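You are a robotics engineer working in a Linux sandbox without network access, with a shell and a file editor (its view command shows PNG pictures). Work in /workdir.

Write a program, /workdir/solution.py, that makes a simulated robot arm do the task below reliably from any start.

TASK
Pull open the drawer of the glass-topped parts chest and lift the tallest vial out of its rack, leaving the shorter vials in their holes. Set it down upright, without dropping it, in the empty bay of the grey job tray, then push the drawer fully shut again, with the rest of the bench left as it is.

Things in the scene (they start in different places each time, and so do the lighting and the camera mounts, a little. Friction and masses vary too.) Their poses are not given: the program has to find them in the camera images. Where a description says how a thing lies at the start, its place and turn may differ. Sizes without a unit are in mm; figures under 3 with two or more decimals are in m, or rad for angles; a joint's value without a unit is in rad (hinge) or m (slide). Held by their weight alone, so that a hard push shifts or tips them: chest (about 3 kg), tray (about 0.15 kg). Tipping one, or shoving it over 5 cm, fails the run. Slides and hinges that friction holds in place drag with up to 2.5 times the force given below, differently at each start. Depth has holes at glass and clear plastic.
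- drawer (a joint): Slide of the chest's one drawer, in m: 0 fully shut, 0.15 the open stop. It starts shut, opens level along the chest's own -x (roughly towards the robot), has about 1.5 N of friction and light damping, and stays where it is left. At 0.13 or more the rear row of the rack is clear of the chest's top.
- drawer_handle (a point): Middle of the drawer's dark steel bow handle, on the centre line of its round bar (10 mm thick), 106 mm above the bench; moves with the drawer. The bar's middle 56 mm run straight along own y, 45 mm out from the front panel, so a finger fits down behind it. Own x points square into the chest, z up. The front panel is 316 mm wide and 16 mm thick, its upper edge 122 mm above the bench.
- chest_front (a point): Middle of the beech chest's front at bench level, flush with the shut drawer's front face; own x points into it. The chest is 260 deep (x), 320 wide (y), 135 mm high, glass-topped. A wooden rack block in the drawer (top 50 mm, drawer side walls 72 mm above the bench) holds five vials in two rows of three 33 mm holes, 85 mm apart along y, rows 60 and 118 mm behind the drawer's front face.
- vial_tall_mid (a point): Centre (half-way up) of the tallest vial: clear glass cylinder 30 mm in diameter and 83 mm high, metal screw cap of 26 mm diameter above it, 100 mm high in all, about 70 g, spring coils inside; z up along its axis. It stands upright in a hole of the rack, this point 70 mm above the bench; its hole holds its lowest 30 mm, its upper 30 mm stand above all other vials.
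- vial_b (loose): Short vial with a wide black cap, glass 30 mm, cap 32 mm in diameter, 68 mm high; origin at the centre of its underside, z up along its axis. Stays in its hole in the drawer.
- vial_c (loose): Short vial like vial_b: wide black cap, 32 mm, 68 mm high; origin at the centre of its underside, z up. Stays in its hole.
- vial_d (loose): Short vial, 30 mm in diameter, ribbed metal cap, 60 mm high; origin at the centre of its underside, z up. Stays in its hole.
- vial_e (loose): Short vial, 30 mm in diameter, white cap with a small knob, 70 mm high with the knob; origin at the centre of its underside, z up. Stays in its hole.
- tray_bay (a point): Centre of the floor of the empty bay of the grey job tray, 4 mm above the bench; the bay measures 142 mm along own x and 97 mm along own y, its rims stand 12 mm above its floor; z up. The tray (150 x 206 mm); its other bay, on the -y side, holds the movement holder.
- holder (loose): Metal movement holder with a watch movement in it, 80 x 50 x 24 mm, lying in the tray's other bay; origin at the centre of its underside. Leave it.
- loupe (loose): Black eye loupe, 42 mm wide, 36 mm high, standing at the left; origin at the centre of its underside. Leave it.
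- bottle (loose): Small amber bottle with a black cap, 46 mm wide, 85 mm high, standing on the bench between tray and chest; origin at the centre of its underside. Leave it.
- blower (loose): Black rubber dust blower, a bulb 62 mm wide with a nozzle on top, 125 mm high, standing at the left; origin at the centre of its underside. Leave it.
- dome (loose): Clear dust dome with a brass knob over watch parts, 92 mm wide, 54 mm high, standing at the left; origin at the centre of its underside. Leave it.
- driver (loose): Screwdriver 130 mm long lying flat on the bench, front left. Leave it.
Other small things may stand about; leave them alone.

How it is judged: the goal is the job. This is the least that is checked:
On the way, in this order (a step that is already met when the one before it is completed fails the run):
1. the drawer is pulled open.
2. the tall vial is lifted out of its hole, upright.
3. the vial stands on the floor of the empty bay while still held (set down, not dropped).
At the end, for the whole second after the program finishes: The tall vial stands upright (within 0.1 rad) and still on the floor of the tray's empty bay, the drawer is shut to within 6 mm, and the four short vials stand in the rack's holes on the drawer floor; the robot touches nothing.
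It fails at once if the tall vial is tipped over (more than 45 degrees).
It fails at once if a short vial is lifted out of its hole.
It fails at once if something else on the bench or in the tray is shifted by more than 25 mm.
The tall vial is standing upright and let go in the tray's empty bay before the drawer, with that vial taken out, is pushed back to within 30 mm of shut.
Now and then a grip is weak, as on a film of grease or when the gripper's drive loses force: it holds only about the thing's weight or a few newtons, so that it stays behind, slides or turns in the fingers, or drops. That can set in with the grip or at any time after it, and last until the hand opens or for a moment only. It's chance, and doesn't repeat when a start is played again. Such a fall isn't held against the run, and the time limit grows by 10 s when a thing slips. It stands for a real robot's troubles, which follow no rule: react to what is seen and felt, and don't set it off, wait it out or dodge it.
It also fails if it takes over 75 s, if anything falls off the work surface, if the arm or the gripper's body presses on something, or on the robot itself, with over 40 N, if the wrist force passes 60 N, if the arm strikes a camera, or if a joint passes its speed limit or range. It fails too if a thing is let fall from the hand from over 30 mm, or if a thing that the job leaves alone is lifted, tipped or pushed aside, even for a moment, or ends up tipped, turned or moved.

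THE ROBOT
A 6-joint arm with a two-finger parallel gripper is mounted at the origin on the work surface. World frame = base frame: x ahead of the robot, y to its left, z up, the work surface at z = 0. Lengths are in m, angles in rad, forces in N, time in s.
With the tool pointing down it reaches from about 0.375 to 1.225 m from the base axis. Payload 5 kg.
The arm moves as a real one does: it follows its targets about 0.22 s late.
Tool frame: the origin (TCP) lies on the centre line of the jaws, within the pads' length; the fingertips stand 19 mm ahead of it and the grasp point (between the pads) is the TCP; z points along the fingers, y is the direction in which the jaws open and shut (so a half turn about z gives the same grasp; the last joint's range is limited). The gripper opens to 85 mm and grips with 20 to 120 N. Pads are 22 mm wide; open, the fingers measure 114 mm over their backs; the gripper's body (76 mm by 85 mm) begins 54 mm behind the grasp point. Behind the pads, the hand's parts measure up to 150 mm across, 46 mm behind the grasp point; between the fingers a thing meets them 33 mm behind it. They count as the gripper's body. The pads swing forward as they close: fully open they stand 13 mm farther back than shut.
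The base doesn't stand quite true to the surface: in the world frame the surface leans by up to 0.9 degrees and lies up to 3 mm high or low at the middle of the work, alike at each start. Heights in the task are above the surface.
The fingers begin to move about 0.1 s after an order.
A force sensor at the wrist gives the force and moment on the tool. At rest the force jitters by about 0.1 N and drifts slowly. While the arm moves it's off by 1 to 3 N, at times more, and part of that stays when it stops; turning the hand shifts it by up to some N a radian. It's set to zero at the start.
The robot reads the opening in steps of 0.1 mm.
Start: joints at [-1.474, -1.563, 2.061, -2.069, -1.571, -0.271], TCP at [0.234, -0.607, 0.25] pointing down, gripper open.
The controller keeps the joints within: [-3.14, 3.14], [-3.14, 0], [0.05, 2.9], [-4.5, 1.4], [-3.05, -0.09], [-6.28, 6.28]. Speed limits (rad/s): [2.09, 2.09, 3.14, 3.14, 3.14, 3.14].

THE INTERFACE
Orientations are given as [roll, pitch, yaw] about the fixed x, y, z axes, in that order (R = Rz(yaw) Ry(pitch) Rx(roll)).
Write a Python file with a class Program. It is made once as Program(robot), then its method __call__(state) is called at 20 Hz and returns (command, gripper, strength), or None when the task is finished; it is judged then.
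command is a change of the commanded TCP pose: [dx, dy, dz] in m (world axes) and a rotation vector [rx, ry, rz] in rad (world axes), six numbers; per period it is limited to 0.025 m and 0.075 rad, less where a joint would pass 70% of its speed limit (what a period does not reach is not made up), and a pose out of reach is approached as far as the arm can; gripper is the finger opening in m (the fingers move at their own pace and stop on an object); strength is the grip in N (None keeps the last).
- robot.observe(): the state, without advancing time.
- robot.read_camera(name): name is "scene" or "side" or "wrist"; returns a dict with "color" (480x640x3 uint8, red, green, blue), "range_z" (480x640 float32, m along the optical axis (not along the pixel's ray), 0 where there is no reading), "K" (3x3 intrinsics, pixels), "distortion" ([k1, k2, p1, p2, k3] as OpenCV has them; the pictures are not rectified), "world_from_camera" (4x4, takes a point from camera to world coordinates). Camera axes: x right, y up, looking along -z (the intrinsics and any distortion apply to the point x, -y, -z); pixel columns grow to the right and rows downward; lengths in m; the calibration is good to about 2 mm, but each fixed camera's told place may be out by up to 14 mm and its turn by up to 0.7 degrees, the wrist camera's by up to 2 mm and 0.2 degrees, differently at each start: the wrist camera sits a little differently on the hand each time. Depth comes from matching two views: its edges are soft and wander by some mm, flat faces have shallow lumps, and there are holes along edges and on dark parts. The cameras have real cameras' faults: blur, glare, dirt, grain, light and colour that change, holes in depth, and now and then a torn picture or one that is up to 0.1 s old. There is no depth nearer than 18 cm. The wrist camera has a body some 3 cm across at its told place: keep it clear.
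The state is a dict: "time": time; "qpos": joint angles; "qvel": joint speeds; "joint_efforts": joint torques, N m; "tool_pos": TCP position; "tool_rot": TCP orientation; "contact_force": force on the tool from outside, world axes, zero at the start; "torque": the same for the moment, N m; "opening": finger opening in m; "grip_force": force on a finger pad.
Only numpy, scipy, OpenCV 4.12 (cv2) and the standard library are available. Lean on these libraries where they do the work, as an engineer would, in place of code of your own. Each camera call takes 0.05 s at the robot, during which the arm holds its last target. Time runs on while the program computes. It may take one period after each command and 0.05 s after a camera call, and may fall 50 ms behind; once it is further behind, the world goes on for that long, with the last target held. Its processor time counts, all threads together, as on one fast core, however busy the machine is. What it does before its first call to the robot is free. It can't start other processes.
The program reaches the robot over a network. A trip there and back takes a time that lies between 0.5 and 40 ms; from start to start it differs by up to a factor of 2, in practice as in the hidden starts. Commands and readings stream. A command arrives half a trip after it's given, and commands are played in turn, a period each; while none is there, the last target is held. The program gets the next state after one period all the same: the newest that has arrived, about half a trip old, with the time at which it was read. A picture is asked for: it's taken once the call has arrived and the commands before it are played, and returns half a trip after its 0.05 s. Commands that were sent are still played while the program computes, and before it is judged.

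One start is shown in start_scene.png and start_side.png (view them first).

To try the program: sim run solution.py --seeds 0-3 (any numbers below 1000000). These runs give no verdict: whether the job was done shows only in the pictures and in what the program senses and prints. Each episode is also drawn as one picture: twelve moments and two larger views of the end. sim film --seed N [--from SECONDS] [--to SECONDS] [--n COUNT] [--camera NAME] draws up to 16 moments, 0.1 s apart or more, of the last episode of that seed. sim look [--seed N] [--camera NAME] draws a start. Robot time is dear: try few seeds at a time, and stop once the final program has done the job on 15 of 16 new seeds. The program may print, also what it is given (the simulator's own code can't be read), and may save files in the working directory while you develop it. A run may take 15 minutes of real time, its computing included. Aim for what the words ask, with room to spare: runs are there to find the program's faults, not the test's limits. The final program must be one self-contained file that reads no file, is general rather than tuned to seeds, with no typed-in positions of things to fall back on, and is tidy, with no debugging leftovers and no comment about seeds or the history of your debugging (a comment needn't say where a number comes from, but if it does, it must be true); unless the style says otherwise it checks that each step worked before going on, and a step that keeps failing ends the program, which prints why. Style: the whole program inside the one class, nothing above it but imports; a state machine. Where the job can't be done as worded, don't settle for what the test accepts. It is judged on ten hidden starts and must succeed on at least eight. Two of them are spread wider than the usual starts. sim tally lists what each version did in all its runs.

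View /workdir/start_scene.png

View /workdir/start_side.png

```bash
cd /workdir; ls -la; sim --help; sim run --help; sim look --help; sim film --help; nproc; python3 -c "import cv2,scipy,numpy,sys;print(cv2.__version__,scipy.__version__,numpy.__version__,sys.version)"; python3 -c "import matplotlib"
```

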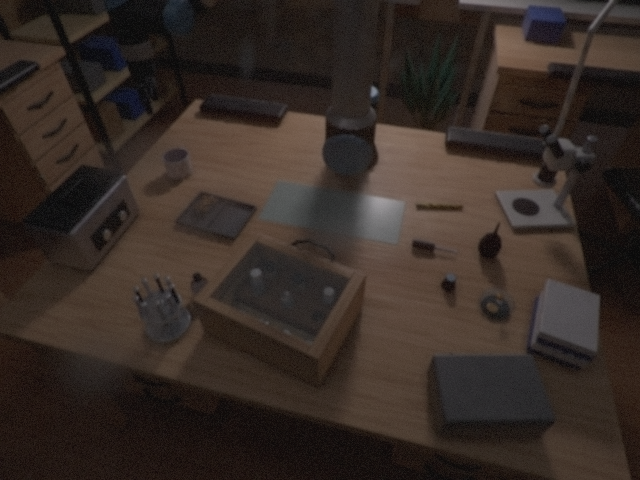

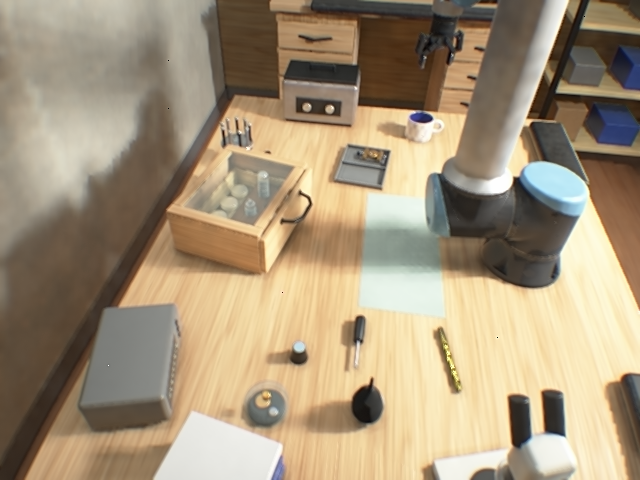

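```text
total 800
drwxr-xr-x  3 agent agent   4096 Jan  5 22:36 .
drwxr-xr-x 23 root  root    4096 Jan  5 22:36 ..
drwxr-xr-x  2 agent agent   4096 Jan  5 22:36 pics
-rw-r--r--  1 agent agent 468742 Jan  1  1970 start_scene.png
-rw-r--r--  1 agent agent 335025 Jan  1  1970 start_side.png
usage: sim [-h] {run,look,film,tally} ...

positional arguments:
  {run,look,film,tally}

options:
  -h, --help            show this help message and exit
usage: sim run [-h] [--seeds SEEDS] [--film] program

positional arguments:
  program

options:
  -h, --help     show this help message and exit
  --seeds SEEDS
  --film
usage: sim look [-h] [--seed SEED] [--camera CAMERA]

options:
  -h, --help       show this help message and exit
  --seed SEED
  --camera CAMERA
usage: sim film [-h] [--seed SEED] [--from START] [--to STOP] [--n N]
                [--camera CAMERA]

options:
  -h, --help       show this help message and exit
  --seed SEED
  --from START
  --to STOP
  --n N
  --camera CAMERA
4
4.12.0 1.16.1 2.3.5 3.13.15 (main, Aug  5 2026, 12:25:43) [GCC 15.3.0]
Traceback (most recent call last):
  File "<string>", line 1, in <module>
    import matplotlib
ModuleNotFoundError: No module named 'matplotlib'
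```

```bash
cd /workdir; mkdir -p dev data; cat > dev/grab.py <<'E'
import numpy as np, pickle, time, os
class Program:
    def __init__(s, robot): s.r=robot
    def __call__(s, st):
        d={n:s.r.read_camera(n) for n in ("scene","side","wrist")}
        d['st']=st
        k=len([f for f in os.listdir('/workdir/data') if f.startswith('start')])
        pickle.dump(d,open(f'/workdir/data/start{k}.pkl','wb'))
        np.set_printoptions(precision=4,suppress=True)
        print(st)
        for n in ("scene","side","wrist"): print(n,d[n]['K'],d[n]['distortion'],d[n]['world_from_camera'])
        return None
E
time sim run dev/grab.py --seeds 0; for s in 1 2 3 4 5 6; do sim look --seed $s --camera side; done; ls pics data
```

```text
seed 0: ran (1.45 s)
  peaks (forces smoothed over 0.04 s; joint_speed as a share of its limit): {'wrist_N': 0.03, 'joint_speed': 0.0}
  printed:
    {'time': 0.0, 'qpos': array([-1.474 , -1.5633,  2.0612, -2.0688, -1.5708, -0.271 ]), 'qvel': array([ 0.001 , -0.0005, -0.0027, -0.0007, -0.0019, -0.0001]), 'joint_efforts': array([  0.0197, -42.4858, -41.3651,  -4.1217,  -0.0122,   0.0071]), 'tool_pos': array([ 0.2337, -0.6065,  0.2503]), 'tool_rot': array([ 3.1416, -0.0001, -1.203 ]), 'contact_force': array([0., 0., 0.]), 'torque': array([-0.0001, -0.0011,  0.0006]), 'grip_force': 0.0, 'opening': 0.085384}
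    scene [[429.8   0.  320.5]
     [  0.  429.6 239.9]
     [  0.    0.    1. ]] [-0.028   0.0185  0.      0.      0.    ] [[-0.2497 -0.723   0.6441  1.2729]
     [ 0.9683 -0.1915  0.1605  0.2046]
     [ 0.0073  0.6638  0.7479  0.9713]
     [ 0.      0.      0.      1.    ]]
    side [[485.    0.  310.5]
     [  0.  485.  219. ]
     [  0.    0.    1. ]] [ 0.16 -0.22  0.    0.    0.  ] [[-0.9911  0.0974 -0.0908  0.4178]
     [-0.132  -0.6282  0.7668  0.9615]
     [ 0.0176  0.7719  0.6355  0.8756]
     [ 0.      0.      0.      1.    ]]
    wrist [[433.75   0.   319.57]
     [  0.   433.13 234.87]
     [  0.     0.     1.  ]] [-0.0549  0.062   0.0002 -0.     -0.021 ] [[-0.9333  0.3415  0.111   0.2561]
     [-0.3591 -0.8878 -0.2879 -0.6828]
     [ 0.0003 -0.3086  0.9512  0.3741]
     [ 0.      0.      0.      1.    ]]
1 run
picture: /workdir/pics/look_1.png
picture: /workdir/pics/look_2.png
picture: /workdir/pics/look_3.png
picture: /workdir/pics/look_4.png
picture: /workdir/pics/look_5.png
picture: /workdir/pics/look_6.png
data:
start0.pkl

pics:
look_1.png
look_2.png
look_3.png
look_4.png
look_5.png
look_6.png

real	0m3.278s
user	0m0.016s
sys	0m0.004s
```

```bash
cd /workdir; cat > dev/mont.py <<'E'
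import cv2,sys,numpy as np
out=sys.argv[1];n=int(sys.argv[2]);ims=[cv2.imread(f) for f in sys.argv[3:]]
while len(ims)%n: ims.append(ims[0]*0)
cv2.imwrite(out,np.vstack([np.hstack(ims[i:i+n]) for i in range(0,len(ims),n)]))
E
python3 dev/mont.py pics/m.png 3 pics/look_[1-6].png;  for s in 1 2 3 4 5 6; do sim look --seed $s --camera scene; done; python3 dev/mont.py pics/m2.png 3 pics/look_[1-6].png; sim tally
```

View /workdir/pics/m.png

View /workdir/pics/m2.png

```text
picture: /workdir/pics/look_7.png
picture: /workdir/pics/look_8.png
picture: /workdir/pics/look_9.png
picture: /workdir/pics/look_10.png
picture: /workdir/pics/look_11.png
picture: /workdir/pics/look_12.png
version 1, dev/grab.py: 1 runs, on seeds 0; peak wrist force 0 N, highest fall 0 mm, largest shift of a thing to be left alone 0 mm
The program as it stands hasn't run.
```

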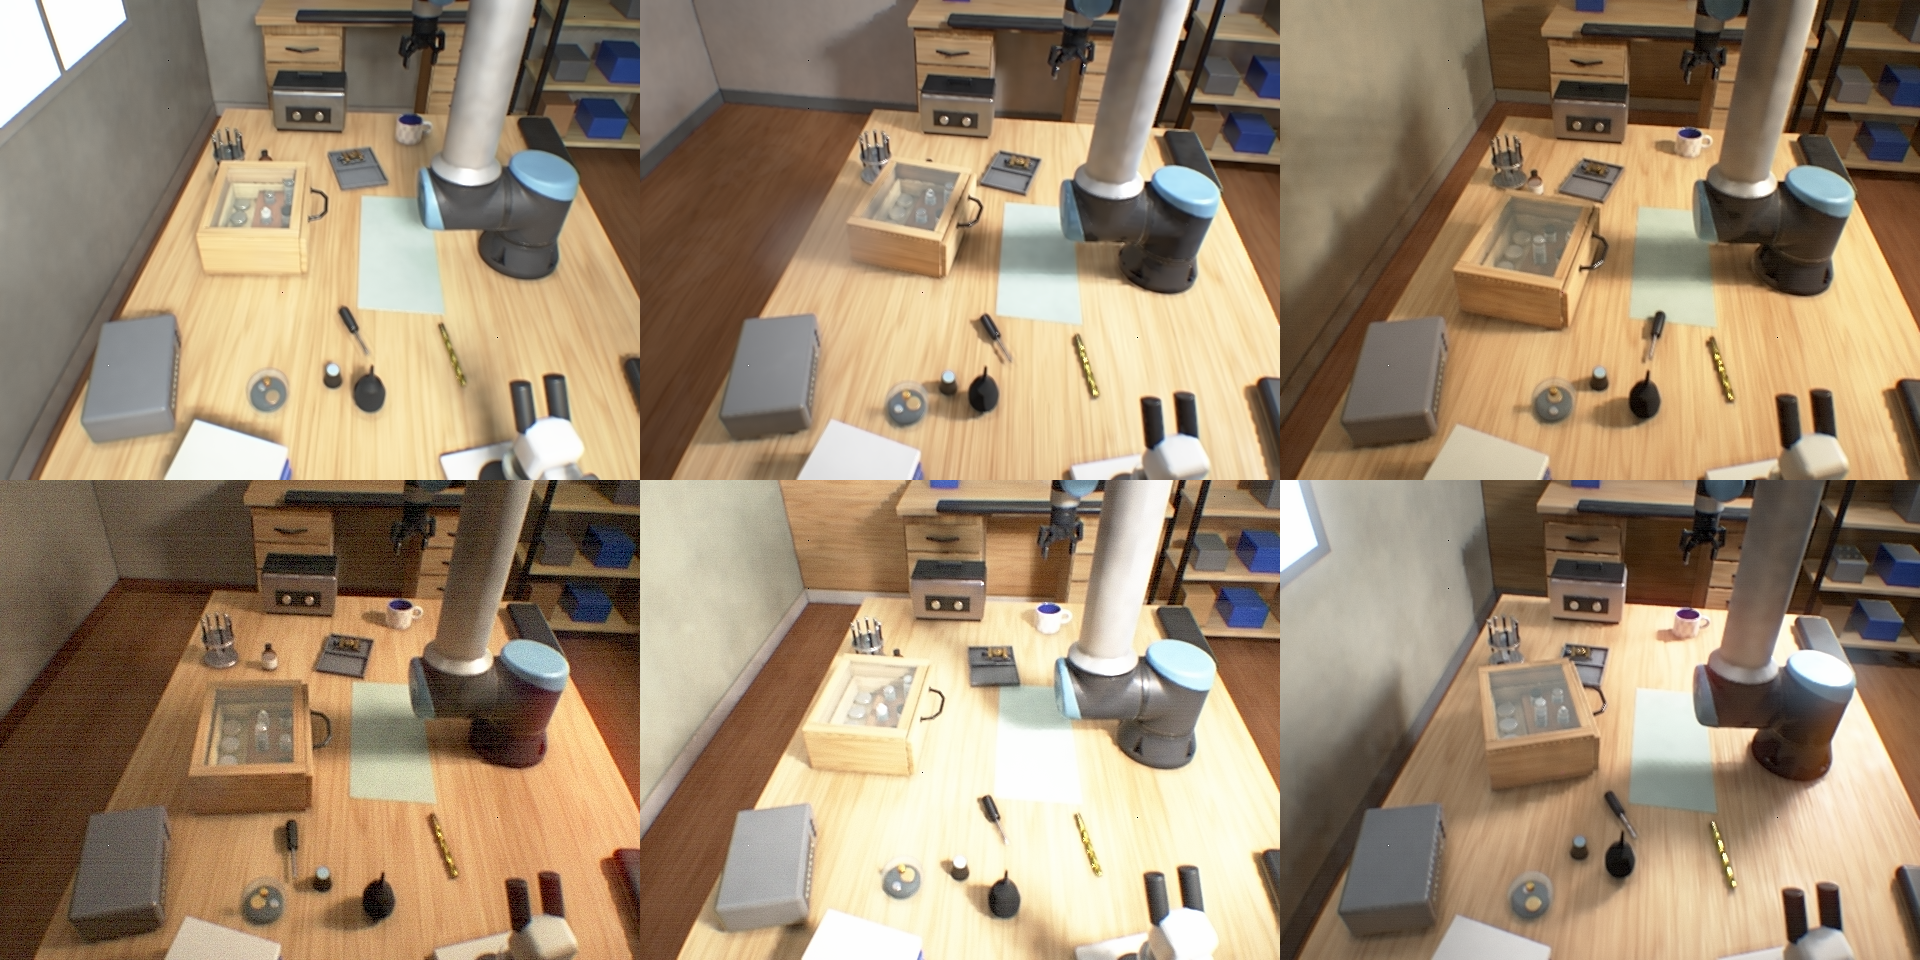

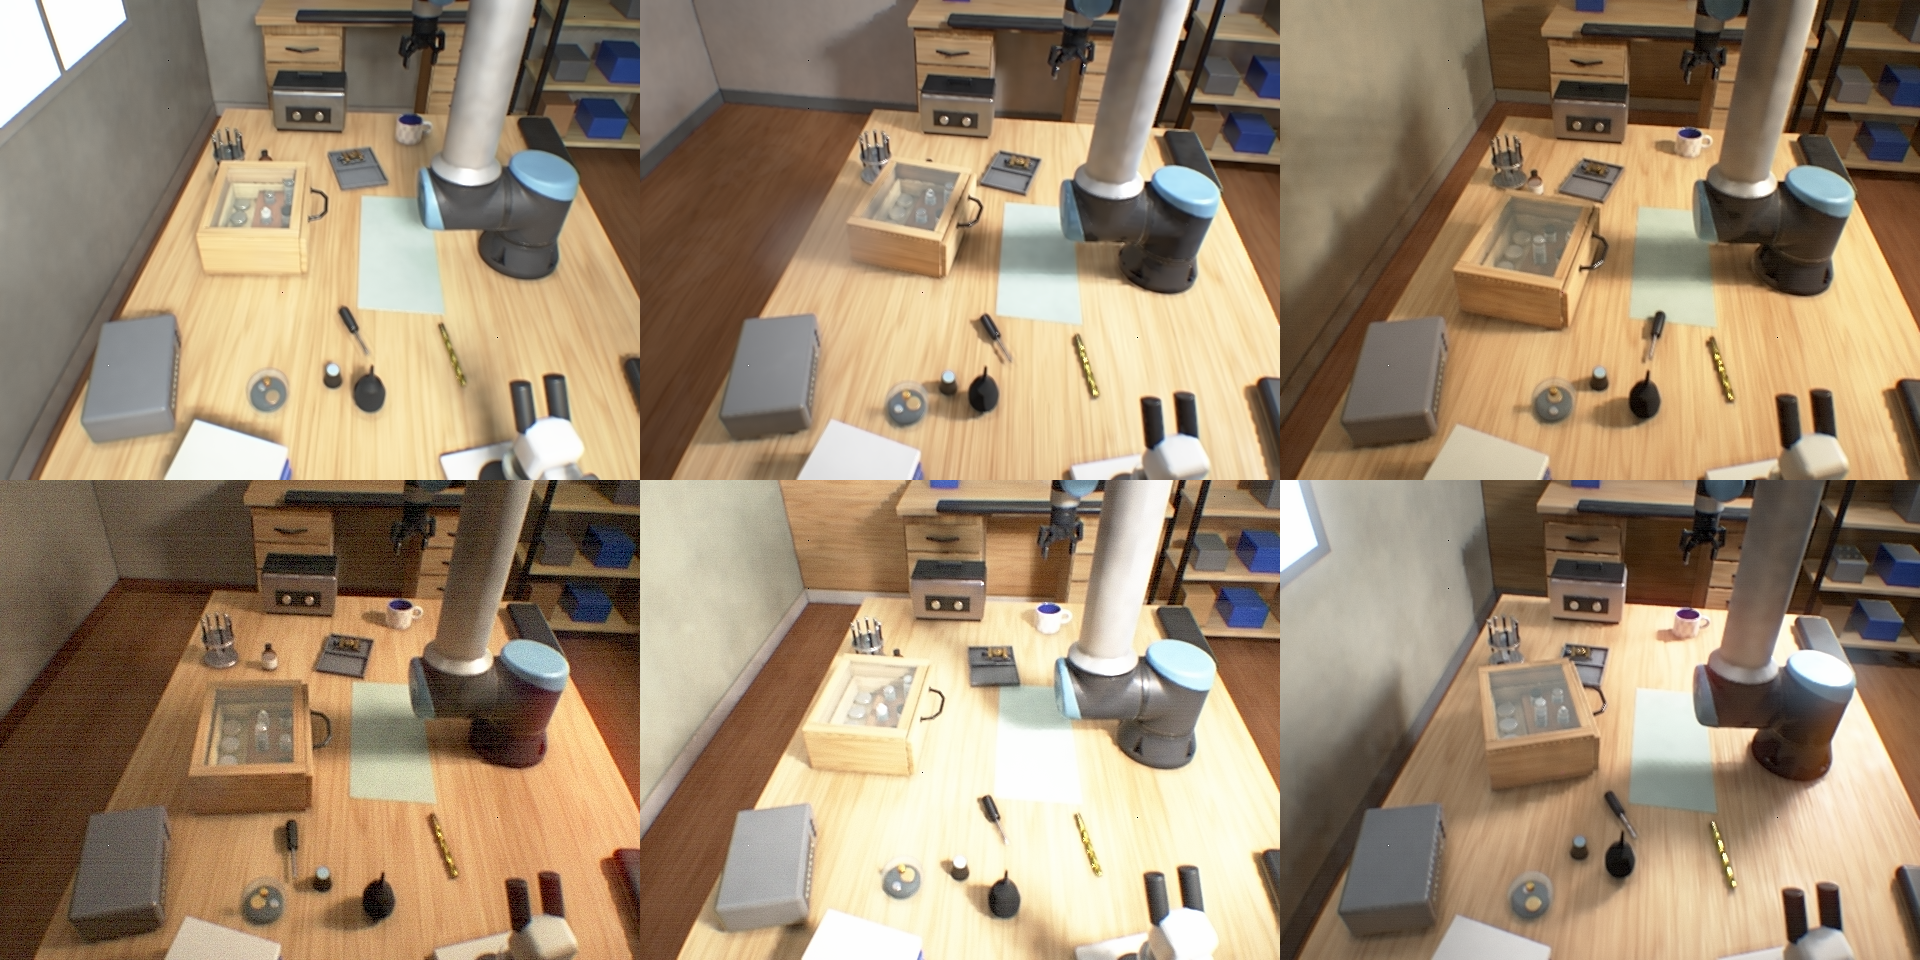

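```bash
cd /workdir; cat > dev/u.py <<'E'
import numpy as np, cv2, pickle
np.set_printoptions(precision=4,suppress=True,linewidth=160)
def cloud(f):
    v,u=np.mgrid[:480,:640]
    p=cv2.undistortPoints(np.stack([u,v],-1).reshape(-1,1,2).astype(np.float32),np.array(f['K']),np.array(f['distortion'])).reshape(480,640,2)
    z=f['range_z']; P=np.stack([p[...,0]*z,-p[...,1]*z,-z],-1)
    T=np.array(f['world_from_camera']); W=P@T[:3,:3].T+T[:3,3]; W[z<=0]=np.nan
    return W
def cm(z,lo,hi):
    c=cv2.applyColorMap((np.clip((np.nan_to_num(z)-lo)/(hi-lo),0,1)*255).astype(np.uint8),cv2.COLORMAP_TURBO); c[np.isnan(z)]=0; return c
def top(W,x0,x1,y0,y1,r):
    P=W.reshape(-1,3);P=P[np.isfinite(P[:,0])]
    i=((x1-P[:,0])/r).astype(int);j=((y1-P[:,1])/r).astype(int)
    H=np.full((int((x1-x0)/r),int((y1-y0)/r)),-9.)
    k=(i>=0)&(j>=0)&(i<H.shape[0])&(j<H.shape[1]); np.maximum.at(H,(i[k],j[k]),P[k,2]);H[H<-8]=np.nan;return H
def load(p): return pickle.load(open(p,'rb'))
E
cat > dev/v.py <<'E'
from u import *
d=load('/workdir/data/start0.pkl')
rows=[]
for n in ('scene','side','wrist'):
    W=cloud(d[n]); rows.append(np.hstack([d[n]['color'][...,::-1],cm(W[...,2],-.02,.16),cm(W[...,2],-.02,.03)]))
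cv2.imwrite('/workdir/pics/m.png',np.vstack(rows))
from scipy.spatial.transform import Rotation as R
st=d['st'];T=np.eye(4);T[:3,:3]=R.from_euler('xyz',st['tool_rot']).as_matrix();T[:3,3]=st['tool_pos']
print(np.linalg.inv(T)@d['wrist']['world_from_camera'])
E
python3 dev/v.py
```

View /workdir/pics/m.png

```text
[[-0.0006  0.9512  0.3087  0.0792]
 [ 1.      0.0006 -0.0001  0.0065]
 [-0.0002  0.3087 -0.9512 -0.1238]
 [ 0.      0.      0.      1.    ]]
```

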